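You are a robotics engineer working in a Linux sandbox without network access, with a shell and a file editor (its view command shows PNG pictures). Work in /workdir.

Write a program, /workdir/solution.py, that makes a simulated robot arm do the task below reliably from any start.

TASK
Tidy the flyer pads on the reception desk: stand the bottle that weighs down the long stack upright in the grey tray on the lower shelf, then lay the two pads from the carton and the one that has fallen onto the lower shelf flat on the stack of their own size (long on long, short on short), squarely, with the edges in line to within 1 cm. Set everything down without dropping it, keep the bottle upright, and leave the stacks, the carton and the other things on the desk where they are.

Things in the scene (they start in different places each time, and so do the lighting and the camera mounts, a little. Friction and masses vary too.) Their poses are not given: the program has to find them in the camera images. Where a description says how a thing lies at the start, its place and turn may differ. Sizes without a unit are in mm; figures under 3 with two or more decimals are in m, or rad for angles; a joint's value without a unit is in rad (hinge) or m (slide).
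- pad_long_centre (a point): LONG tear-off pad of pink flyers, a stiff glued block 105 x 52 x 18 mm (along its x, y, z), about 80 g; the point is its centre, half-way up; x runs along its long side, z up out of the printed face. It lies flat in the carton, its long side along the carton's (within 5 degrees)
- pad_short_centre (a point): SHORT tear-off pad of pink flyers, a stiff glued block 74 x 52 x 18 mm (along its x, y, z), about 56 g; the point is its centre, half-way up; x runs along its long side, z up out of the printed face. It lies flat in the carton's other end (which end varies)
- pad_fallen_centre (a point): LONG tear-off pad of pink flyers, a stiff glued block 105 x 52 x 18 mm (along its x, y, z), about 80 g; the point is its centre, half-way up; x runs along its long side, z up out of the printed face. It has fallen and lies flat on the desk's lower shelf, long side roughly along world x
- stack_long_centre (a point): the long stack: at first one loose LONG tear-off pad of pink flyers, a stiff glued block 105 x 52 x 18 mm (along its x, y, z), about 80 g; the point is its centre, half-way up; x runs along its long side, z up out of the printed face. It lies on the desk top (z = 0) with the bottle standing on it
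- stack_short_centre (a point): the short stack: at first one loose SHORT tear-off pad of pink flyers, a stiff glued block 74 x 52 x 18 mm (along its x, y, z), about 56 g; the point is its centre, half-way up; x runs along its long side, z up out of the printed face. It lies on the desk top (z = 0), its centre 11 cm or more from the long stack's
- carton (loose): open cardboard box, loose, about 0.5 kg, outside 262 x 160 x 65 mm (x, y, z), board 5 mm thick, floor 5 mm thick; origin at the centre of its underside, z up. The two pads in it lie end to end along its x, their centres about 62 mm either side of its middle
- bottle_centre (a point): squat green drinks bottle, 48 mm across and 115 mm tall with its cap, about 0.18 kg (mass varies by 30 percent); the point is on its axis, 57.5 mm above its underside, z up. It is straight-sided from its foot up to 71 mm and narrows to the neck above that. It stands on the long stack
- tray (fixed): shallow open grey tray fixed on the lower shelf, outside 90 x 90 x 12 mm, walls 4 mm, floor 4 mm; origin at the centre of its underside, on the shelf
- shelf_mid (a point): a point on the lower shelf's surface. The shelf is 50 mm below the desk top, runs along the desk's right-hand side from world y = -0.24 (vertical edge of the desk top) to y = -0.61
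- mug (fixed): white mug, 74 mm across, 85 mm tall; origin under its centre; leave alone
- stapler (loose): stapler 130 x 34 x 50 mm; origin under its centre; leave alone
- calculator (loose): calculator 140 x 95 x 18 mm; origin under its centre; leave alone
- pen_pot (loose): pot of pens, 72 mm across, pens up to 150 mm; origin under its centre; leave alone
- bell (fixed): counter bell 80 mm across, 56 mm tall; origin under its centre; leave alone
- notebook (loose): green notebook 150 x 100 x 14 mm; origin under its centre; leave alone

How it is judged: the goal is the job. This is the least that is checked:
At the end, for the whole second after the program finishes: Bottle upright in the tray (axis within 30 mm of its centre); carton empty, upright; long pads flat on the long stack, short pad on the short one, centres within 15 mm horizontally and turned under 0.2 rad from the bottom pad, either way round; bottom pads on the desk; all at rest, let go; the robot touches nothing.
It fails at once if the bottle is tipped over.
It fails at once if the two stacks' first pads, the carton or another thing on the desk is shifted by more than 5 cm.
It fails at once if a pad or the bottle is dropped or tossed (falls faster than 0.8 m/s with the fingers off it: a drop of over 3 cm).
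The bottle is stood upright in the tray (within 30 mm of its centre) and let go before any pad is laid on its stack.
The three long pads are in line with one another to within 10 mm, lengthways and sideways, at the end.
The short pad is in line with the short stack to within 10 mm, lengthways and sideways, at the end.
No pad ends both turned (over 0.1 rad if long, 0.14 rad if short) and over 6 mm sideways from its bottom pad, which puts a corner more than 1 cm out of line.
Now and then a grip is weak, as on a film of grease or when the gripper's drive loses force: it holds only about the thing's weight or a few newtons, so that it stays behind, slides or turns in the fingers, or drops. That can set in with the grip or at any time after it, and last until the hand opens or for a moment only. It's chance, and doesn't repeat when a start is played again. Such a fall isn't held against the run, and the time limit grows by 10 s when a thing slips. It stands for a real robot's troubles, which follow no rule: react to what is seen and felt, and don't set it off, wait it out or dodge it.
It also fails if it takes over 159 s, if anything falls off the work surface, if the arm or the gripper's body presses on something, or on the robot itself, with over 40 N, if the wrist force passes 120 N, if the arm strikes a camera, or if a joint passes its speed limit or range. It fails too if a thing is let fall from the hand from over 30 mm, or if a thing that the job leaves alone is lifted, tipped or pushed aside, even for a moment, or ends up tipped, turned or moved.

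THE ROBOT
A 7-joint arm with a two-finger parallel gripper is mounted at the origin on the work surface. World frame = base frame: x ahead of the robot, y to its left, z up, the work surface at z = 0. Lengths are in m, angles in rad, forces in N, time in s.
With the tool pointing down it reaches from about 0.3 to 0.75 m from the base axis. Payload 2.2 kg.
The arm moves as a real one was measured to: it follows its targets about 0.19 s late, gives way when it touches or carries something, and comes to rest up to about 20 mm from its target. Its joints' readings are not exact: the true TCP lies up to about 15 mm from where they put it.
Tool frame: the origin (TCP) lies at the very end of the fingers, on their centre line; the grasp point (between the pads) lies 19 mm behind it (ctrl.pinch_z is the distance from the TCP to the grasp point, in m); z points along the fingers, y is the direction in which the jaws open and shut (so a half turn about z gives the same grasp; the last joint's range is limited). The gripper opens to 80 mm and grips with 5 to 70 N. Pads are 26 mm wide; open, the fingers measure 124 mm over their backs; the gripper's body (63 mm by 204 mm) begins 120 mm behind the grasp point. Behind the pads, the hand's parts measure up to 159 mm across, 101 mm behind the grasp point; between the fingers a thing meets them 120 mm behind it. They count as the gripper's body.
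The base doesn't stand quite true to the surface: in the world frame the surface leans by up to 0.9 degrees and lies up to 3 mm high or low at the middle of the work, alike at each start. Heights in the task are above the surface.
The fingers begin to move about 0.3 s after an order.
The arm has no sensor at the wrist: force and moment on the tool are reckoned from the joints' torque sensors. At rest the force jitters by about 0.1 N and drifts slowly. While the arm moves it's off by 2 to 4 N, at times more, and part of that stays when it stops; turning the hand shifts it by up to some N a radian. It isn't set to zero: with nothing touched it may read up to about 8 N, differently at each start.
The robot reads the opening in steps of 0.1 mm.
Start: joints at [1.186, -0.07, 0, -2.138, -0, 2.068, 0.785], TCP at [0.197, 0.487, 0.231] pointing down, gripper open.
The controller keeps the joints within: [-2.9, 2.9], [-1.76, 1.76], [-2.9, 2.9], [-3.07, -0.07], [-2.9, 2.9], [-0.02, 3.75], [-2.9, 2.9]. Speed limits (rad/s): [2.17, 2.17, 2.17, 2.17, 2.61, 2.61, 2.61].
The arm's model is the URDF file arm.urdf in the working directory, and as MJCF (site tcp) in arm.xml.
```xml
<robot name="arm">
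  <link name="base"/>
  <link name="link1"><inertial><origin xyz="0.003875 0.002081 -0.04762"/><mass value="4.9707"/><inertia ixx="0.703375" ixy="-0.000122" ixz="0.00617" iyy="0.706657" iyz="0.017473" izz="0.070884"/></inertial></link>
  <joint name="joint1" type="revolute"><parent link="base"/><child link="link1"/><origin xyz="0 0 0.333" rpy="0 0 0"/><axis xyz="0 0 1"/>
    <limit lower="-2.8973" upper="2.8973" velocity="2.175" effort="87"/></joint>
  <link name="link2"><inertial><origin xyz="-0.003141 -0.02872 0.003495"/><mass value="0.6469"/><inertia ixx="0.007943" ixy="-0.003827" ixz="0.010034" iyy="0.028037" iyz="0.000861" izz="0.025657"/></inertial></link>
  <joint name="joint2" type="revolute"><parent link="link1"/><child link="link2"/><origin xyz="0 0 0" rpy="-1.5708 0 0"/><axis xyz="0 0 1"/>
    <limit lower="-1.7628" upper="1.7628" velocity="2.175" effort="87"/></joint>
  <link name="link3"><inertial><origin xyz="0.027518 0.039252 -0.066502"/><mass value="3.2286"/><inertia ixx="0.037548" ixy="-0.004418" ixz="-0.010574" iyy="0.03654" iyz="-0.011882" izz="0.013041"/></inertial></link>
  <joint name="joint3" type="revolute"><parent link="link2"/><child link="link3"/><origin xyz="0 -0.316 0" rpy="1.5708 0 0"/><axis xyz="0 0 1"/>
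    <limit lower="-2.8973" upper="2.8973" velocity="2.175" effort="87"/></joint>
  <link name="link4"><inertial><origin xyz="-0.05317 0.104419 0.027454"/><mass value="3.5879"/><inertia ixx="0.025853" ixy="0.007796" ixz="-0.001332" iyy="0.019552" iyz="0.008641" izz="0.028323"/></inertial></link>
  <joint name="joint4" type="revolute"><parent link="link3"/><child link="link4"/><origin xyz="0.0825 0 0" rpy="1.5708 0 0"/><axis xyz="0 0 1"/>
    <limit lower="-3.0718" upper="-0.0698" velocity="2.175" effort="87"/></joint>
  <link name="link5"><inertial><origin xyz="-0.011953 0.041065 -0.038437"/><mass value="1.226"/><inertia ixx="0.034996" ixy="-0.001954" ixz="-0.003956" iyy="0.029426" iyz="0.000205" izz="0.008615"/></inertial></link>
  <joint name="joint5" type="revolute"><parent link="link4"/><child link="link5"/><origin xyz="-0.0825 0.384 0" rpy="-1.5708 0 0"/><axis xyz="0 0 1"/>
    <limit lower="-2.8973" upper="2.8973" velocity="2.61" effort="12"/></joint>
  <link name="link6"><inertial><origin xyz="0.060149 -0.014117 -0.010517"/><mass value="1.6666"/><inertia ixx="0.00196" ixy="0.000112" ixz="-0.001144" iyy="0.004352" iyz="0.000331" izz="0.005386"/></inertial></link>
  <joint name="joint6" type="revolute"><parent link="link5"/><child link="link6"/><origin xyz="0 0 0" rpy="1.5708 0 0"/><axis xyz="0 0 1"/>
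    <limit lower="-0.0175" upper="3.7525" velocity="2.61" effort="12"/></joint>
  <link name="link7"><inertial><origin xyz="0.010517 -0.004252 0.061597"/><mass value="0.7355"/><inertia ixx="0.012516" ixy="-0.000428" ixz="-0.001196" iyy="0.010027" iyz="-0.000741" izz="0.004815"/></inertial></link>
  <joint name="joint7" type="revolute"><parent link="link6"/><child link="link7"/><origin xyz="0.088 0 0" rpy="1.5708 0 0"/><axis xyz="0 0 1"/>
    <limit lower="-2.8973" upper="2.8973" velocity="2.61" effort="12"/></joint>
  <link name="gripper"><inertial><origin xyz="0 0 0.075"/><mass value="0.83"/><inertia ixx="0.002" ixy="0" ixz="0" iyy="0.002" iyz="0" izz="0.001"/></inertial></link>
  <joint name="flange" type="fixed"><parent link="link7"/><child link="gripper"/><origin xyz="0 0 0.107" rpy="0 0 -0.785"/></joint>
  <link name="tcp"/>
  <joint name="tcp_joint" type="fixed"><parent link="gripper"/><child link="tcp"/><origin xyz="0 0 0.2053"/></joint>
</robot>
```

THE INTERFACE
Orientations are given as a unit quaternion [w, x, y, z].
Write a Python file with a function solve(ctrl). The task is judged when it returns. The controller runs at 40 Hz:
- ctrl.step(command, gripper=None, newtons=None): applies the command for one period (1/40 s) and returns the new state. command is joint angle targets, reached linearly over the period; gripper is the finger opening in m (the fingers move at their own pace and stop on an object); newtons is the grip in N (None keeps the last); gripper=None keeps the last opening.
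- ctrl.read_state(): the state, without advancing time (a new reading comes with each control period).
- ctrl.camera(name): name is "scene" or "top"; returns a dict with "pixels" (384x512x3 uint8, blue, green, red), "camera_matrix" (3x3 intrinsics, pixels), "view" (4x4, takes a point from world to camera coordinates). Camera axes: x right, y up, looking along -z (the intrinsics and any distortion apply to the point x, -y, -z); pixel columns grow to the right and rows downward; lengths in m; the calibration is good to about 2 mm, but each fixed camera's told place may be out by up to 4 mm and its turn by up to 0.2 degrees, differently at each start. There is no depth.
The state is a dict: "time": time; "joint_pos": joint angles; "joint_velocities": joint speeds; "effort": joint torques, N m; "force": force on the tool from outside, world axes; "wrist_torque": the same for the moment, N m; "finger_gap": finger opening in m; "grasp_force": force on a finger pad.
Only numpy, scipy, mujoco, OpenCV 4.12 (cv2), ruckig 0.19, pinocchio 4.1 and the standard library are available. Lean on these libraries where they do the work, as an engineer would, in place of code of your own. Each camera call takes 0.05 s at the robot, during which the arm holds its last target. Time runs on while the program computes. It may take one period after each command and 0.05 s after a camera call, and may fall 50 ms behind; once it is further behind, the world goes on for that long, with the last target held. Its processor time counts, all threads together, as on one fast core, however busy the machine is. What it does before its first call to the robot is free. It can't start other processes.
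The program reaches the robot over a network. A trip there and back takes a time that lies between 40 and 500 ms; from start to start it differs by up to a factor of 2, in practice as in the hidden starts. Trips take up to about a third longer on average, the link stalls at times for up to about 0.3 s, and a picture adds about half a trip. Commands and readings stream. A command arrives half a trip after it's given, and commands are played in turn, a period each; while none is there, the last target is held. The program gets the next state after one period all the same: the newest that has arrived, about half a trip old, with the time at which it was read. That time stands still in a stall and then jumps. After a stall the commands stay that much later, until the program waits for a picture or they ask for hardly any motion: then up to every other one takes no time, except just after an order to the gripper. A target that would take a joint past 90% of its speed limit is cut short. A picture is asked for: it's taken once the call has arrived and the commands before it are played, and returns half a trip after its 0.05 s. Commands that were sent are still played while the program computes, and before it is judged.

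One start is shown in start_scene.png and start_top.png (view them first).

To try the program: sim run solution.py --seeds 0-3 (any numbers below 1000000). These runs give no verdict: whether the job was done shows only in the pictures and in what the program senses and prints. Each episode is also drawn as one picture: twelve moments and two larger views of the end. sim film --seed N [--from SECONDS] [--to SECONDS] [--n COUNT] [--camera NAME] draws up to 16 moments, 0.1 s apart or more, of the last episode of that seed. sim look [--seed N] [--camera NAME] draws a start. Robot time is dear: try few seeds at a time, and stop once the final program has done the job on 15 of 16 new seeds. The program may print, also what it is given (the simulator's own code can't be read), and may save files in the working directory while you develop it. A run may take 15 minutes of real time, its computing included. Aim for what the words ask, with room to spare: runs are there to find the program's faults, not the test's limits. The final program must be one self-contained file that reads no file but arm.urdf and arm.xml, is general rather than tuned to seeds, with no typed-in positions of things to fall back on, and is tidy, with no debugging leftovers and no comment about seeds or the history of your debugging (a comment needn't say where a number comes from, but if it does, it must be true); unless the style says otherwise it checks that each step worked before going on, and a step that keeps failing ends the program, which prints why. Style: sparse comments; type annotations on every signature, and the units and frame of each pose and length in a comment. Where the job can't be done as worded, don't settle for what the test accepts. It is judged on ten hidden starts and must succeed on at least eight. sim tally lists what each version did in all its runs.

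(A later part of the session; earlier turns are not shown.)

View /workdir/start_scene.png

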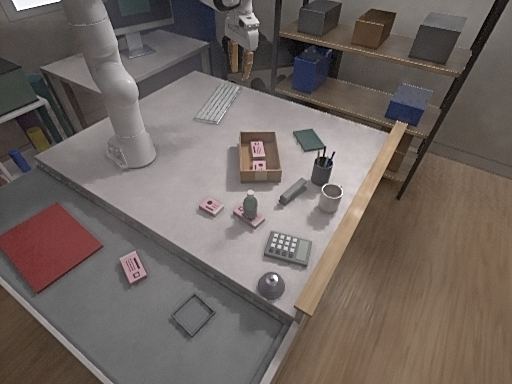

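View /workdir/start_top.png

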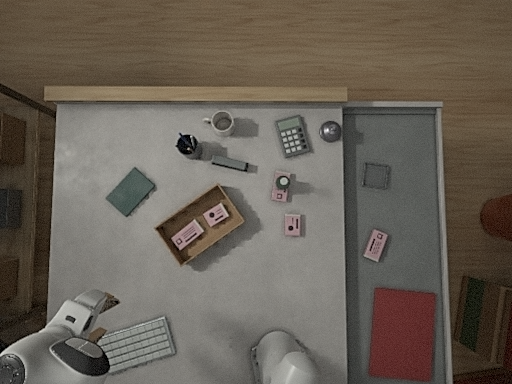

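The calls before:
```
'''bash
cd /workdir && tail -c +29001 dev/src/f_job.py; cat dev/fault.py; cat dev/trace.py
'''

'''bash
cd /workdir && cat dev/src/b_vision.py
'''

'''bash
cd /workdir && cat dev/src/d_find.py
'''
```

```text
def _h(): return _hl.md5(_R['pics'][0][1]['view'].tobytes()).hexdigest()[:6]
def _FAULT(k,load,rng):
    if _h()=='bf8ff7' and k==1:return (rng.uniform(.4,2.0),.3,.005)
_pick=Job.pick_pad;_n=[0,0]
def _pp(j,pad):
    global plan_pad_grasp
    if _h()=='2aaa80' and _n[0]==0 and in_carton(j.desk.carton,pad.pose.translation):
        _n[0]=1;j.drag_pad(pad,j.desk.carton.rotation[:2,1]*.056);raise StepFailed('STAGED')
    if _h()=='5e19a8' and _n[0]<2 and (pad.pose.translation[2]<0 or pad.length==SHORT):
        _n[0]+=1;o=plan_pad_grasp;ang=.7 if pad.length==LONG else -.4
        def g(p,ob):
            r,t,gap=o(p,ob);return r,t*twist([0,0,0,0,ang,0])*flat_pose(0,0,-.002),gap
        plan_pad_grasp=g
        try:grip=_pick(j,pad)
        finally:plan_pad_grasp=o
        _p('>>> STAGED swing',ang)
        return flat_pose(0,0,-.014)*Pose((levelled(grip,0)*POINTING_DOWN).rotation,np.zeros(3))
    return _pick(j,pad)
Job.pick_pad=_pp

# ======== development tracing
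import pickle as _pk, hashlib as _hl, time as _tm, traceback as _tb
np.set_printoptions(precision=4,suppress=True,linewidth=170)
_R={'log':[],'pics':[],'ev':[],'plan':[]}
_J=[None];_D=[None]
def _p(*a):
    t=_J[0].arm.state['time'] if _J[0] else 0
    _R['ev'].append(f'{t:6.1f} '+' '.join(str(x) for x in a))
def _f(T): return f'{np.round(T.translation*1000,1)} yaw {yaw_of(T):.3f} tilt {min(tilt_of(T),np.pi-tilt_of(T)):.3f}'
class _C:
    def __init__(s,c): s.c=c;s.t=None;s.k=-1
    def step(s,q,g=None,n=None):
        a=_J[0].arm
        if _FAULT:
            if a.load>0 and s.t is None:
                s.t=0;s.k+=1;s.at=_FAULT(s.k,a.load,np.random.default_rng([s.k,_SALT,int(abs(_R['pics'][0][1]['view'][0,3])*1e6)]))
            if a.load==0:s.t=None
            if s.t is not None:
                s.t+=1
                if s.at and s.t==int(s.at[0]*40):g=a.gap+s.at[2];_p('INJECT',s.at,_f(a.kinematics.tool(a.planned)))
                if s.at and s.t==int((s.at[0]+s.at[1])*40):g=0.0
        st=s.c.step(q,g,n);_R['log'].append((np.array(q),st));_R['plan'].append(_J[0].arm.planned.copy());return st
    def read_state(s): return s.c.read_state()
    def camera(s,n):
        c=s.c.camera(n);_R['pics'].append((n,c,s.c.read_state()));_p('pic',len(_R['pics'])-1,n,'track',np.round(1000*(_J[0].arm.kinematics.tool(s.c.read_state()['joint_pos']).translation-_J[0].arm.kinematics.tool(_J[0].arm.planned).translation),1));return c
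def _wrap(o,n,post):
    f=o[n] if isinstance(o,dict) else getattr(o,n)
    def g(*a,**k):
        t=_tm.process_time();r=f(*a,**k);post(r,_tm.process_time()-t,*a,**k);return r
    if isinstance(o,dict):o[n]=g
    else:setattr(o,n,g)
_G=globals();_R['calls']=[]
def _cams(): return {n:(c.intrinsics,c.pose.homogeneous,c.saturation) for n,c in _D[0].cameras.items()}
def _int(r,dt,j,*a):
    _D[0]=j;_R['cams']=_cams()
    _p(f'SURVEY {dt:.2f}s bottle',_f(j.bottle),'tray off',np.round(1000*j.tray.actInv(j.bottle.translation),1))
    for s in j.stacks.values():
        for p in s.pads:_p('   stack',p.length,_f(p.pose),'off',np.round(1000*s.pads[0].pose.actInv(p.pose.translation)[:2],1),round(wrap_half_turn(yaw_of(p.pose)-yaw_of(s.pads[0].pose)),3))
    for p in j.loose:_p('   loose',p.length,_f(p.pose))
_wrap(Desk,'update',_int)
def _ff(r,dt,pic,exp,*a):
    _p('fingers',None if r is None else np.round(pic.camera.project(r.translation)-pic.camera.project(exp.translation),2))
    if r is not None:_R['calls'].append(('fingers',len(_R['pics'])-1,r.homogeneous,a[0]))
_wrap(_G,'find_fingers',_ff)
def _hp(r,dt,pic,exp,hid,reach=0,below=()):
    if reach==.004:return
    _p('   vis %.2f'%share_in_view(pic.camera,exp,hid))
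    if r is None:_p('held pad NONE');r=exp.pose
    _p(f'held pad {dt:.2f}s',_f(r),'vs exp',np.round(1000*(r.translation-exp.pose.translation),1),round(yaw_of(r)-yaw_of(exp.pose),3),'score %.2f'%match_print(pic,pic.clear_of(hid),exp.length,[r],.002)[0],'off',np.round(1000*below[0].pose.actInv(r.translation)[:2],1) if below else '')
    _R['calls'].append(('pad',len(_R['pics'])-1,r.homogeneous,exp.length,exp.pose.homogeneous,hid,[b.pose.homogeneous for b in below]))
_wrap(_G,'find_pad_near',_hp);_wrap(_G,'find_hanging_pad',_hp)
_wrap(_G,'plan_route',lambda r,dt,*a:_p(f'route {dt:.2f}s',[p.translation[:2].round(3) for p in r]))
_wrap(_G,'plan_drag',lambda r,dt,*a:_p(f'>>> drag {dt:.2f}s',r))
def _hb(r,dt,pic,exp,hid):
    _p(f'held bottle {dt:.2f}s',_f(r),'vs exp',np.round(1000*(r.translation-exp.translation),1));_R['calls'].append(('bottle',len(_R['pics'])-1,r.homogeneous,exp.homogeneous,hid))
_wrap(_G,'find_held_bottle',_hb)
_wrap(_G,'plan_pad_grasp',lambda r,dt,p,o:p in _D[0].loose and _p(f'grasp {dt:.2f}s room {r[0]*1000:.1f} gap',r[2],np.round(1000*p.pose.actInv(r[1].translation),1)))
_wrap(Arm,'touch_down',lambda r,dt,a,*l,**k:_p('touch off',np.round(1000*(a.tool.translation-l[0].translation),1),'F',np.round(a.state['force']-a.free_force,1)))
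_wrap(Arm,'work_fingers',lambda r,dt,a,*l:_p('fingers ->',l,round(a.gap,4),round(a.state['grasp_force'],1)))
_wrap(Kinematics,'observe',lambda r,dt,k,*a:_p(f'   calib {dt:.2f}s',np.round(np.concatenate([m(k.tool(q)) for q,m in k.observations]),1)))
_solve=solve
_init=Job.__init__
def _i(s,c): _init(s,c);_J[0]=s
Job.__init__=_i
_pr=print
def print(*a): _p('>>>',*a);_pr(*a)
def solve(ctrl):
    try:_solve(_C(ctrl))
    except BaseException:
        _p(_tb.format_exc());_pr(_tb.format_exc()[-600:]);raise
    finally:
        h=_hl.md5(_R['pics'][0][1]['view'].tobytes()).hexdigest()[:6]
        k=_J[0].arm.kinematics;_p('corr',k.correction)
        _pk.dump(_R,open(f'dev/data/r_{h}.pkl','wb'));open(f'dev/data/r_{h}.txt','w').write('\n'.join(_R['ev'])+'\n');_pr('trace',h)
_FAULT=None;_SALT=0
import os
if os.path.exists('dev/fault.py'):exec(open('dev/fault.py').read())
```

```text
# ---------------------------------------------------------------- pictures and model fitting

IMAGE_SHAPE = (384, 512)
MAP_STEP = 0.002  # side of a cell in a rectified picture, m
AREA, AREA_HALF = flat_pose(*(AREA_MIN + AREA_MAX) / 2, 0.0), (AREA_MAX - AREA_MIN) / 2


class Camera:
    def __init__(self, intrinsics: Array, pose: Pose, saturation: float = 1.0) -> None:
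        self.intrinsics, self.pose = intrinsics, pose  # pose: camera frame in the desk frame
        self.saturation = saturation
        self.eye = pose.translation.copy()
        self.matrix = intrinsics @ np.diag([1.0, -1.0, -1.0]) @ pose.inverse().homogeneous[:3]

    def project(self, points: Array) -> Array:
        image = points @ self.matrix[:, :3].T + self.matrix[:, 3]
        return image[..., :2] / image[..., 2:]

    def lift(self, pixels: Array, z: float) -> Array:
        """Where the pixels' rays meet the level z."""
        rays = np.c_[pixels, np.ones(len(pixels))] @ np.linalg.inv(self.matrix[:, :3]).T
        return self.eye + rays * (z - self.eye[Z]) / rays[:, Z:]

    def slide(self, pose: Pose, z: float) -> Pose:
        """The pose moved along its line of sight to the level z."""
        return Pose(pose.rotation, self.lift(self.project(pose.translation[None]), z)[0])

    def clear_of(self, solids: Sequence[Array]) -> Array:
        """An image that is 1 where none of the convex solids would show, else 0."""
        mask = np.ones(IMAGE_SHAPE, np.uint8)
        for solid in solids:
            hull = cv2.convexHull(np.round(self.project(solid)).astype(np.int32))
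            cv2.fillConvexPoly(mask, hull, 0)
        return cv2.erode(mask, cv2.getStructuringElement(cv2.MORPH_CROSS, (3, 3)))


class Picture:
    """A camera image, white-balanced on the grey desk."""

    def __init__(self, pixels: Array, camera: Camera) -> None:
        self.camera = camera
        image = cv2.GaussianBlur(pixels.astype(np.float32), (0, 0), 0.5)
        desk = self.rectify(image, flat_pose(0.45, 0.15, 0.0), (0.2, 0.35), 0.01)
        self.image = image * (150 / np.median(desk.reshape(-1, 3), axis=0))
        blue, green, red = cv2.split(cv2.GaussianBlur(self.image, (0, 0), 0.9))
        total = (blue + green + red + 30) * camera.saturation
        self.magenta = (red + blue - 2 * green) / total
        self.orange = (red - blue) / total
        self.grey = self.image.mean(axis=2)
        # Brightness against the surroundings: print stands out, the edges of shadows do not.
        paper = cv2.morphologyEx(self.grey, cv2.MORPH_CLOSE, np.ones((7, 7)))
        self.unshaded = (self.grey + 1) / (paper + 1)

    def rectify(self, image: Array, plane: Pose, half: Sequence[float],
                step: float = MAP_STEP) -> Array:
        """The image on the xy plane of `plane`, within +-half (m); columns run along x."""
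        nx, ny = (round(h / step) for h in half)
        cells = np.array([[step, 0, -nx * step], [0, step, -ny * step], [0, 0, 0], [0, 0, 1]])
        return cv2.warpPerspective(image, self.camera.matrix @ plane.homogeneous @ cells,
                                   (2 * nx + 1, 2 * ny + 1),
                                   flags=cv2.INTER_LINEAR | cv2.WARP_INVERSE_MAP)

    def pad_magenta(self) -> float:
        """The magenta of the pinkest 80 cm2 of the work area, which is pad."""
        magenta, orange = (self.rectify(image, AREA, AREA_HALF, 0.004)
                           for image in (self.magenta, self.orange))
        return float(np.sort((magenta * (orange < 0.8 * magenta) * (orange < 0.12)).ravel())[-500])

    def clear_of(self, solids: Sequence[Array]) -> Array:
        return self.camera.clear_of(solids)

    def blobs(self, mask: Array, min_area: int) -> list[Array]:
        """Pixels of each patch of the mask within the work area, largest first."""
        area = block(*np.c_[AREA_MIN, AREA_MAX])
        inside = 1 - self.clear_of([area])
        count, labels, stats, _ = cv2.connectedComponentsWithStats(mask.astype(np.uint8) * inside)
        found = [np.argwhere(labels == i)[:, ::-1] for i in range(1, count)
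                 if stats[i, cv2.CC_STAT_AREA] >= min_area]
        return sorted(found, key=len, reverse=True)


class Overlay:
    """A model of flat-coloured faces drawn over one picture; the colours are fitted too."""

    EDGE_SOFTNESS = 0.42  # pixels

    def __init__(self, picture: Picture, faces: list[Face], pose: Pose, clear: Array,
                 backdrop: Sequence[Face]) -> None:
        """`backdrop` holds faces that stay put behind the model (m, desk frame)."""
        self.camera = picture.camera
        placed = [(name, apply(pose, corners)) for name, corners in faces]
        placed += [(f"behind {name}", corners) for name, corners in backdrop]
        hulls = [corners[cv2.convexHull(self.camera.project(corners).astype(np.float32),
                                        returnPoints=False)[:, 0]] for _, corners in placed]
        sizes = [len(hull) for hull in hulls]
        self.starts = np.cumsum([0] + sizes[:-1])
        self.following = np.concatenate([start + np.roll(np.arange(size), -1)
                                         for start, size in zip(self.starts, sizes)])
        self.moving = apply(pose.inverse(), np.vstack(hulls[:len(faces)]))
        self.fixed = np.vstack([np.empty((0, 3))] + hulls[len(faces):])
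        names = np.array([name for name, _ in placed])
        self.colour_of = (np.unique(names)[:, None] == names).astype(float)
        self.is_paper = (names == "paper").astype(float)

        outline = self.camera.project(apply(pose, self.moving))
        limit = np.array(clear.shape[::-1]) - 1
        low = np.clip(outline.min(axis=0) - 4, 0, limit - 1).astype(int)
        high = np.clip(outline.max(axis=0) + 5, low + 1, limit).astype(int)
        self.pixels = np.mgrid[low[0]:high[0] + 1, low[1]:high[1] + 1].reshape(2, -1)
        near = self.depth(pose)[:len(faces)].max(axis=0) > -2.5
        self.pixels = self.pixels[:, near & (clear[self.pixels[1], self.pixels[0]] > 0)]
        self.seen = picture.image[self.pixels[1], self.pixels[0]]
        nodes = 3 * (self.pixels.T - low) / (high - low)
        hats = np.maximum(0, 1 - np.abs(nodes[:, :, None] - np.arange(4)))
        self.shading = (hats[:, 0, :, None] * hats[:, 1, None, :]).reshape(-1, 16).T
        self.weights = np.ones(len(self.seen))

    def depth(self, pose: Pose) -> Array:
        """How far each pixel lies inside each face, pixels."""
        corners = self.camera.project(np.r_[apply(pose, self.moving), self.fixed])
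        normals = (corners[self.following] - corners)[:, ::-1] * [-1, 1]
        normals /= np.linalg.norm(normals, axis=1, keepdims=True) + 1e-9
        inside = normals @ self.pixels - np.sum(normals * corners, axis=1, keepdims=True)
        return np.array([edges.min(axis=0) for edges in np.split(inside, self.starts[1:])])

    def shares(self, pose: Pose) -> Array:
        """Share of each colour in each pixel; paper and background vary smoothly."""
        covered = expit(np.maximum.accumulate(self.depth(pose)) / self.EDGE_SOFTNESS)
        visible = np.diff(covered, axis=0, prepend=0.0)
        return np.r_[self.colour_of @ visible, self.shading * (self.is_paper @ visible),
                     self.shading * (1 - covered[-1])].T

    def linearise(self, pose: Pose, nudges: Sequence[Pose]) -> tuple[Array, Array]:
        """Normal equations for the nudges, with the colours eliminated and outliers damped."""
        shares = self.shares(pose)
        weighted = shares.T * self.weights
        solver = np.linalg.solve(weighted @ shares + 1e-2 * np.eye(shares.shape[1]), weighted)
        colours = solver @ self.seen
        residual = self.seen - shares @ colours
        slopes = np.array([(self.shares(pose * nudge) - shares) @ colours for nudge in nudges])
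        slopes -= shares @ (solver @ slopes)
        errors = np.mean(residual ** 2, axis=1)
        typical = np.median(errors) + 4
        self.weights = 1 / (1 + errors / (5 * typical))
        # Neighbouring pixels and the three channels share their errors, hence the factor.
        scaled = (slopes * self.weights[:, None]).reshape(len(nudges), -1) / (25 * typical)
        return scaled @ slopes.reshape(len(nudges), -1).T, scaled @ residual.ravel()


def fit_pose(views: Sequence[tuple[Picture, Array]], faces: Callable[[Array], list[Face]],
             start: Pose, freedom: dict[int, float], backdrop: Sequence[Face] = ()) -> Pose:
    """Refine a pose against (picture, usable pixels) pairs.

    `freedom` gives the axes of `start` that may change and how far (one sigma, m or rad).
    """
    axes = np.eye(6)[list(freedom)] * ([2e-4] * 3 + [4e-3] * 3)
    nudges = [twist(axis) for axis in axes]
    prior = np.diag((axes.sum(axis=1) / list(freedom.values())) ** 2)
    change = np.zeros(len(axes))
    for _ in range(3):
        pose = start * twist(change @ axes)
        overlays = [Overlay(picture, faces(pose.actInv(picture.camera.eye)), pose, clear, backdrop)
                    for picture, clear in views]
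        overlays = [overlay for overlay in overlays if len(overlay.seen) > 40]
        if not overlays:
            raise StepFailed("the thing to be measured is hidden")
        for _ in range(4):
            terms = [overlay.linearise(start * twist(change @ axes), nudges)
                     for overlay in overlays]
            step = np.linalg.solve(prior + sum(term[0] for term in terms),
                                   sum(term[1] for term in terms) - prior @ change)
            change += np.clip(1.3 * step, -12, 12)
        if np.abs(step).max() < 0.4:
            break
    return start * twist(change @ axes)


def print_template(length: float) -> Array:
    """The printed face in grey, less its rim, on the grid of a rectified picture."""
    nx, ny, fine = int(length / 2 / MAP_STEP) - 1, int(PAD_WIDTH / 2 / MAP_STEP) - 1, 9
    canvas = np.ones(((2 * ny + 1) * fine, (2 * nx + 1) * fine), np.float32)
    for name, corners in reversed(pad_print(length)):
        cells = (corners[:, :2] / MAP_STEP + [nx + 0.5, ny + 0.5]) * fine - 0.5
        shade = {"paper": 1.0, "glue": 1.0, "text": 0.4, "ink": 0.2}[name]
        cv2.fillConvexPoly(canvas, cv2.convexHull(np.round(cells).astype(np.int32)), shade)
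    small = cv2.resize(canvas, (2 * nx + 1, 2 * ny + 1), interpolation=cv2.INTER_AREA)
    return cv2.GaussianBlur(small, (0, 0), 1.3)


TEMPLATES = {length: print_template(length) for length in (LONG, SHORT)}


def match_print(picture: Picture, clear: Array, length: float, guesses: Sequence[Pose],
                reach: float, in_view: float = 0.35) -> tuple[float, Pose]:
    """Best correlation of a pad's print within `reach` (m) of the guesses, and its pose.

    The score falls off if the face is not pink, or less than the share `in_view` of it is seen.
    """
    template = TEMPLATES[length]
    cells = round(reach / MAP_STEP)
    half = (np.array(template.shape[::-1]) // 2 + cells) * MAP_STEP
    usable = clear.astype(np.float32)
    mask = np.array([picture.rectify(usable, guess, half) for guess in guesses])
    grey = np.array([picture.rectify(picture.unshaded, guess, half) for guess in guesses])
    pink = np.array([picture.rectify(picture.magenta, guess, half) for guess in guesses]) > 0.025
    size = [fft.next_fast_len(n, real=True) for n in mask.shape[1:]]
    masks, greys, squares = (fft.rfft2(mask * grey ** power, size) for power in range(3))

    def window_sum(spectra: Array, power: int) -> Array:
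        sums = fft.irfft2(spectra * fft.rfft2(template ** power, size).conj(), size)
        return sums[:, :2 * cells + 1, :2 * cells + 1]

    # Normalised correlation over the pixels that are not hidden.
    count = np.maximum(window_sum(masks, 0), 1.0)
    sum_grey, sum_print = window_sum(greys, 0), window_sum(masks, 1)
    score = (window_sum(greys, 1) - sum_grey * sum_print / count) / np.sqrt(
        np.maximum(window_sum(squares, 0) - sum_grey ** 2 / count, 0.3)
        * np.maximum(window_sum(masks, 2) - sum_print ** 2 / count, 3.0))
    score *= np.minimum(1.0, count / (in_view * template.size)) ** 2
    score *= np.clip(window_sum(fft.rfft2(mask * pink, size), 0) / count / 0.85, 0.0, 1.0) ** 2
    best, row, column = np.unravel_index(np.argmax(score), score.shape)
    return float(score.max()), guesses[best] * flat_pose((column - cells) * MAP_STEP,
                                                         (row - cells) * MAP_STEP, 0.0)
```

```text
# ---------------------------------------------------------------- finding the things

PAD_MAGENTA = 0.08  # colours are scaled to give the pads this much
PINK, BROWN = 0.04, 0.085  # thresholds on Picture.magenta and Picture.orange
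GOOD_MATCH = 0.6
ON_PLANE = {X: 0.01, Y: 0.01, YAW: 0.2}  # freedom of a thing that lies on a known level


@dataclass(eq=False)
class Pad:
    length: float  # m
    pose: Pose

    def solid(self) -> Array:
        return apply(self.pose, pad_body(self.length))


def fit_pad(views: Sequence[tuple[Picture, Array]], pad: Pad, freedom: dict[int, float],
            below: Sequence[Pad] = ()) -> Pose:
    """`below` lists the pads of the stack under this one, bottom first."""
    backdrop = [(name, apply(other.pose, corners)) for other in reversed(below)
                for name, corners in pad_faces(other.length,
                                               other.pose.actInv(views[0][0].camera.eye))[-3:]]
    return fit_pose(views, lambda eye: pad_faces(pad.length, eye), pad.pose, freedom, backdrop)


def in_carton(carton: Pose, point: Array) -> bool:
    x, y, _ = np.abs(carton.actInv(point))
    return bool(x < CARTON_LENGTH / 2 and y < CARTON_WIDTH / 2)


def floor_under(point: Array, carton: Pose) -> float:
    """Level of the shelf, the desk or the carton's floor, m."""
    if point[Y] < DESK_EDGE_Y:
        return SHELF_Z
    return BOARD if in_carton(carton, point) else 0.0


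def find_carton(top: Picture) -> Pose:
    for pixels in top.blobs((top.orange > BROWN) & (top.magenta < 0.08), 500)[:1]:
        hull = cv2.convexHull(pixels.astype(np.int32))[:, 0]
        rim, base = (top.camera.lift(hull, z)[:, :2].astype(np.float32)
                     for z in (CARTON_HEIGHT, 0.0))
        _, footprint = cv2.intersectConvexConvex(rim * 1000, base * 1000)
        centre, size, degrees = cv2.minAreaRect(footprint)
        if np.allclose(np.sort(size) / 1000, (CARTON_WIDTH, CARTON_LENGTH), atol=0.025):
            yaw = np.radians(degrees) + (np.pi / 2 if size[0] < size[1] else 0.0)
            return flat_pose(centre[0] / 1000, centre[1] / 1000, 0.0, yaw)
    raise StepFailed("the carton was not found")


def find_tray(scene: Picture) -> Pose:
    """The centre of the tray's floor, from the square of dark lines that its walls make."""
    wall_z, wall_offset = SHELF_Z + 0.007, TRAY_SIZE / 2 - 0.002
    plane = flat_pose((AREA_MIN[X] + AREA_MAX[X]) / 2, (DESK_EDGE_Y + SHELF_EDGE_Y) / 2, wall_z)
    half = np.array([AREA_MAX[X] - AREA_MIN[X], DESK_EDGE_Y - SHELF_EDGE_Y]) / 2
    coloured = cv2.dilate((scene.magenta > PINK).astype(np.float32), np.ones((5, 5)))
    grey = scene.rectify(scene.grey, plane, half)
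    lines = cv2.morphologyEx(grey, cv2.MORPH_BLACKHAT, np.ones((9, 9))) / np.median(grey)
    lines = np.minimum(lines, 0.25) * (1 - scene.rectify(coloured, plane, half))
    lines = cv2.copyMakeBorder(lines, 36, 36, 36, 36, cv2.BORDER_CONSTANT)
    x, y = np.meshgrid(*[np.arange(-36, 37) * MAP_STEP] * 2)
    best = (0.0, plane)
    for yaw in np.arange(0, np.pi / 2, 0.06):
        radius = np.maximum(np.abs(x * np.cos(yaw) + y * np.sin(yaw)),
                            np.abs(y * np.cos(yaw) - x * np.sin(yaw)))
        square = np.exp(-0.5 * ((radius - wall_offset) / 0.004) ** 2).astype(np.float32)
        _, peak, _, spot = cv2.minMaxLoc(cv2.matchTemplate(lines, square, cv2.TM_CCOEFF_NORMED))
        if peak > best[0]:
            best = (peak, plane * flat_pose(*(np.array(spot) * MAP_STEP - half), 0.0, yaw))
    if best[0] < 0.4:
        raise StepFailed("the tray was not found")
    return at_height(best[1], SHELF_Z + TRAY_FLOOR)


def find_standing_bottle(top: Picture, scene: Picture, stack: Pose | None) -> Pose:
    """Where both cameras see a small green shoulder, and the top one a white cap on it.

    `stack` is where the long stack lies, or None if the bottle is known to stand on it.
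    """
    step = 0.004

    def mean(picture: Picture, image: Array, z: float, width: float) -> Array:
        cells = round(width / step)
        return cv2.blur(picture.rectify(image, at_height(AREA, z), AREA_HALF, step), (cells, cells))

    best = (0.35, None)
    green = np.maximum(-top.magenta, 0)
    for z in (SHELF_Z + TRAY_FLOOR, PAD_HEIGHT):
        shoulder = z + 0.068
        above = mean(top, green, shoulder, 0.044) - 1.5 * mean(top, green, shoulder, 0.11)
        aside = mean(scene, -scene.magenta, shoulder, 0.028)
        cap = mean(top, top.grey, z + BOTTLE_HEIGHT, 0.012) / (
            mean(top, top.grey, z + 0.09, 0.036) + 10) - 1
        score = np.cbrt(np.clip(above / 0.025, 0, 1.5) * np.clip(aside / 0.06, 0, 1.5)
                        * np.clip(cap / 0.5, 0, 1.5))
        _, peak, _, spot = cv2.minMaxLoc(score)
        pose = shifted(AREA, *(np.array(spot) * step - AREA_HALF), z)
        if peak > best[0] and (pose.translation[Y] < DESK_EDGE_Y) == (z < 0):
            best = (peak, pose)
    pose = best[1]
    if pose is None:
        raise StepFailed("the bottle is not seen standing")
    if pose.translation[Z] > 0 and stack is not None and spacing(pose, stack) > 0.06:
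        pose = top.camera.slide(pose, 0.0)
    views = [(picture, picture.clear_of([])) for picture in (top, scene)]
    return fit_pose(views, lambda eye: bottle_faces(), pose,
                    {X: 0.01, Y: 0.01, Z: 0.01, ROLL: 0.04, PITCH: 0.04})


def pink_patches(top: Picture, clear: Array, min_area: int) -> list[Array]:
    pink = (top.magenta > PINK) & (top.orange < 0.11)
    closed = cv2.morphologyEx(pink.astype(np.uint8), cv2.MORPH_CLOSE, np.ones((3, 3)))
    return top.blobs(closed & clear, min_area)


def find_pads_from_above(top: Picture, carton: Pose, hidden: list[Array]) -> list[Pad]:
    """Pads by their print, each taken to lie flat on the floor beneath it."""
    pads: list[Pad] = []
    for _ in range(2):  # pads that touch or overlap make one patch
        clear = top.clear_of(hidden + [pad.solid() for pad in pads])
        for pixels in pink_patches(top, clear, 100):
            z = floor_under(top.camera.lift(pixels, 0.0).mean(axis=0), carton) + PAD_HEIGHT
            (x, y), size = cv2.minEnclosingCircle(
                top.camera.lift(pixels, z)[:, :2].astype(np.float32))
            guesses = [flat_pose(x, y, z, yaw) for yaw in np.arange(-np.pi, np.pi, 0.15)]
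            matches = {length: match_print(top, clear, length, guesses,
                                           float(np.clip(size - 0.035, 0.02, 0.07)), 0.75)
                       for length in (LONG, SHORT)}
            length = max(matches, key=lambda key: matches[key][0])
            if matches[length][0] > GOOD_MATCH:
                pad = Pad(length, matches[length][1])
                pads.append(Pad(length, fit_pad([(top, clear)], pad, ON_PLANE)))
    return pads


def find_height(top: Picture, scene: Picture, pad: Pad, hidden: list[Array]) -> Pose:
    """Full pose of a pad found from above; unchanged if the scene camera cannot make it out."""
    clear = scene.clear_of(hidden)
    floor = pad.pose.translation[Z]
    guesses = [top.camera.slide(pad.pose, z) for z in floor + np.arange(0, 0.125, 0.003)]
    score, pose = match_print(scene, clear, pad.length, guesses, 0.002, 0.75)
    if score < GOOD_MATCH:
        return pad.pose
    return fit_pad([(top, top.clear_of([])), (scene, clear)], Pad(pad.length, pose),
                   {**ON_PLANE, Z: 0.01, ROLL: 0.3, PITCH: 0.3})


def find_leaning_pad(top: Picture, scene: Picture, length: float, carton: Pose,
                     known: list[Array]) -> Pad | None:
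    """A pad that leans steeply on something, its low edge on the floor; `known` is left out."""
    views = [(top, top.clear_of(known)),
             (scene, scene.clear_of(known + carton_walls(carton, scene.camera.eye)))]

    def grounded(pose: Pose) -> Pose:
        lowest = Pad(length, pose).solid()[:, Z].min()
        rise = floor_under(pose.translation, carton) - lowest
        return top.camera.slide(pose, pose.translation[Z] + rise)

    def pink_covered(pad: Pad) -> float:
        return sum(float(np.sum((np.clip(picture.magenta / PINK, 0, 2) - 1)
                                * clear * (1 - picture.clear_of([pad.solid()]))))
                   for picture, clear in views)

    matches = []
    for pixels in pink_patches(*views[0], 60)[:2]:
        x, y, z = top.camera.lift(pixels, 0.03).mean(axis=0)
        for axis, angle in product((ROLL, PITCH), (-1.0, -0.75, -0.45, 0.45, 0.75, 1.0)):
            lean = twist(angle * np.eye(6)[axis])
            centre = grounded(flat_pose(x, y, z) * lean).translation
            guesses = [flat_pose(*centre, yaw) * lean for yaw in np.arange(-np.pi, np.pi, 0.15)]
            matches.append(match_print(*views[0], length, guesses, 0.014, 0.6))
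    freedom = {**ON_PLANE, ROLL: 0.15, PITCH: 0.15}
    # From above, leaning either way looks much the same: the outlines decide.
    pads = [Pad(length, grounded(fit_pad(views[:1], Pad(length, grounded(pose)), freedom)))
            for score, pose in sorted(matches, key=lambda match: -match[0])[:5] if score > 0.45]
    return max(pads, key=pink_covered, default=None)


def share_in_view(camera: Camera, pad: Pad, hidden: list[Array]) -> float:
    """How much of the printed face the camera would see past the solids; ink counts most."""
    template = TEMPLATES[pad.length]
    xs, ys = ((np.arange(n) - n // 2) * MAP_STEP for n in template.shape[::-1])
    columns, rows = np.round(camera.project(apply(pad.pose, block(xs, ys)))).astype(int).T
    seen = camera.clear_of(hidden)[rows.clip(0, IMAGE_SHAPE[0] - 1),
                                   columns.clip(0, IMAGE_SHAPE[1] - 1)]
    return float(np.average(seen, weights=1.1 - template.T.ravel()))


def find_pad_near(scene: Picture, expected: Pad, hidden: list[Array], reach: float,
                  below: Sequence[Pad] = ()) -> Pose | None:
    """A level pad of known height and turn, within `reach` (m) of where it is expected."""
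    if share_in_view(scene.camera, expected, hidden) < 0.18:
        return None
    clear, length = scene.clear_of(hidden), expected.length
    level = levelled(expected.pose, expected.pose.translation[Z])
    score, pose = match_print(scene, clear, length, [level], reach)
    if score < 0.45:
        return None
    fitted = fit_pad([(scene, clear)], Pad(length, pose), {X: 0.005, Y: 0.005, YAW: 0.02}, below)
    return fitted if spacing(fitted, pose) < 0.005 else None


def find_hanging_pad(scene: Picture, expected: Pad, hidden: list[Array]) -> Pose | None:
    """A pad held in the air, which may have slid or swung about the jaws' axis."""
    clear, length = scene.clear_of(hidden), expected.length
    score, pose = match_print(scene, clear, length, [expected.pose], 0.01)
    swung = [expected.pose * twist([0, 0, 0, 0, pitch, 0]) for pitch in np.arange(-8, 9) * 0.15]
    far_score, far_pose = match_print(scene, clear, length, swung, 0.02)
    if far_score > max(score + 0.12, 0.65):
        pose = far_pose
    elif score < 0.45:
        return None
    pose = fit_pad([(scene, clear)], Pad(length, pose), {X: 0.005, Y: 0.005, YAW: 0.02, PITCH: 0.1})
    if tilt_of(pose) > 0.13:
        return pose
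    level = Pad(length, levelled(pose, expected.pose.translation[Z]))
    return find_pad_near(scene, level, hidden, 0.004)


def find_held_bottle(scene: Picture, expected: Pose, hidden: list[Array]) -> Pose:
    """The bottle in the fingers, which may have slid down or swung."""
    drops = np.arange(0.0, 0.07, 0.003)
    shoulders = scene.camera.project(apply(expected, block((0,), (0,), 0.068 - drops)))
    columns, rows = np.round(shoulders).astype(int).T
    green = cv2.blur(-scene.magenta, (9, 9))[rows, columns]
    if green.max() < 0.015:
        raise StepFailed("the bottle is not between the fingers")
    start = expected * flat_pose(0, 0, -drops[np.argmax(green)])
    return fit_pose([(scene, scene.clear_of(hidden))], lambda eye: bottle_faces(), start,
                    {X: 0.002, Y: 0.002, Z: 0.01, ROLL: 0.05, PITCH: 0.05})


def find_fingers(picture: Picture, expected: Pose, gap: float, things: list[Array]) -> Pose | None:
    """The tool's pose, good across the line of sight; `things` are solids to be ignored."""
    upper_hand = [apply(expected, block((-0.032, 0.032), (-0.102, 0.102), (-0.21, -0.125))),
                  apply(expected, block((-0.013, 0.013), (-0.080, 0.080), (-0.14, -0.080)))]
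    clear = picture.clear_of(things + upper_hand)
    outline = np.zeros(clear.shape, np.float32)
    for side in (1, -1):
        corners = picture.camera.project(apply(expected, finger_body(side, gap)))
        cv2.fillConvexPoly(outline, cv2.convexHull(np.round(corners).astype(np.int32)), 1.0)
    near = cv2.dilate(outline, np.ones((11, 11))) * clear
    left, top, width, height = cv2.boundingRect(near.astype(np.uint8))
    reach = 9  # pixels
    if min(left, top) < reach or np.sum(outline * clear) < 100:
        return None
    box = np.s_[top:top + height, left:left + width]
    window = np.s_[top - reach:top + height + reach, left - reach:left + width + reach]
    score = cv2.matchTemplate(np.clip(picture.orange[window], 0.015, 0.09), outline[box],
                              cv2.TM_CCOEFF_NORMED, mask=near[box])
    _, peak, _, spot = cv2.minMaxLoc(np.nan_to_num(score, posinf=0.0))
    if peak < 0.55:
        return None
    pixel = picture.camera.project(expected.translation) + spot - reach
    start = Pose(expected.rotation, picture.camera.lift(pixel[None], expected.translation[Z])[0])
    return fit_pose([(picture, clear)], lambda eye: finger_faces(gap, eye), start,
                    {X: 0.01, Y: 0.01, Z: 0.01, ROLL: 0.005, PITCH: 0.005})


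def align_cameras(top: Camera, scene: Camera,
                  pairs: list[tuple[Pose, Pose]]) -> tuple[Camera, Camera, Pose]:
    """Correct the cameras and the desk's lean so that both cameras put the pads at one place.

    `pairs` holds each pad as the two cameras see it at its known height. The pose returned is
    that of the robot's base.
    """
    sigmas = np.array(([0.0025] * 3 + [0.002] * 3) * 2 + [0.002, 0.008, 0.008])

    def corrected(values: Array) -> tuple[Camera, Camera, Pose]:
        base = AREA * twist(np.r_[0.0, 0.0, values[12:], 0.0]) * AREA.inverse()
        first, second = (Camera(camera.intrinsics, base * camera.pose * twist(change),
                                camera.saturation)
                         for camera, change in ((top, values[:6]), (scene, values[6:12])))
        return first, second, base

    def misfit(scaled: Array) -> Array:
        first, second, _ = corrected(scaled * sigmas)
        gaps = [first.lift(top.project(a.translation[None]), a.translation[Z])[0, :2]
                - second.lift(scene.project(b.translation[None]), b.translation[Z])[0, :2]
                for a, b in pairs]
        return np.r_[np.ravel(gaps) / 0.0008, scaled]

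    return corrected(least_squares(misfit, np.zeros(15), loss="soft_l1", f_scale=2).x * sigmas)
```

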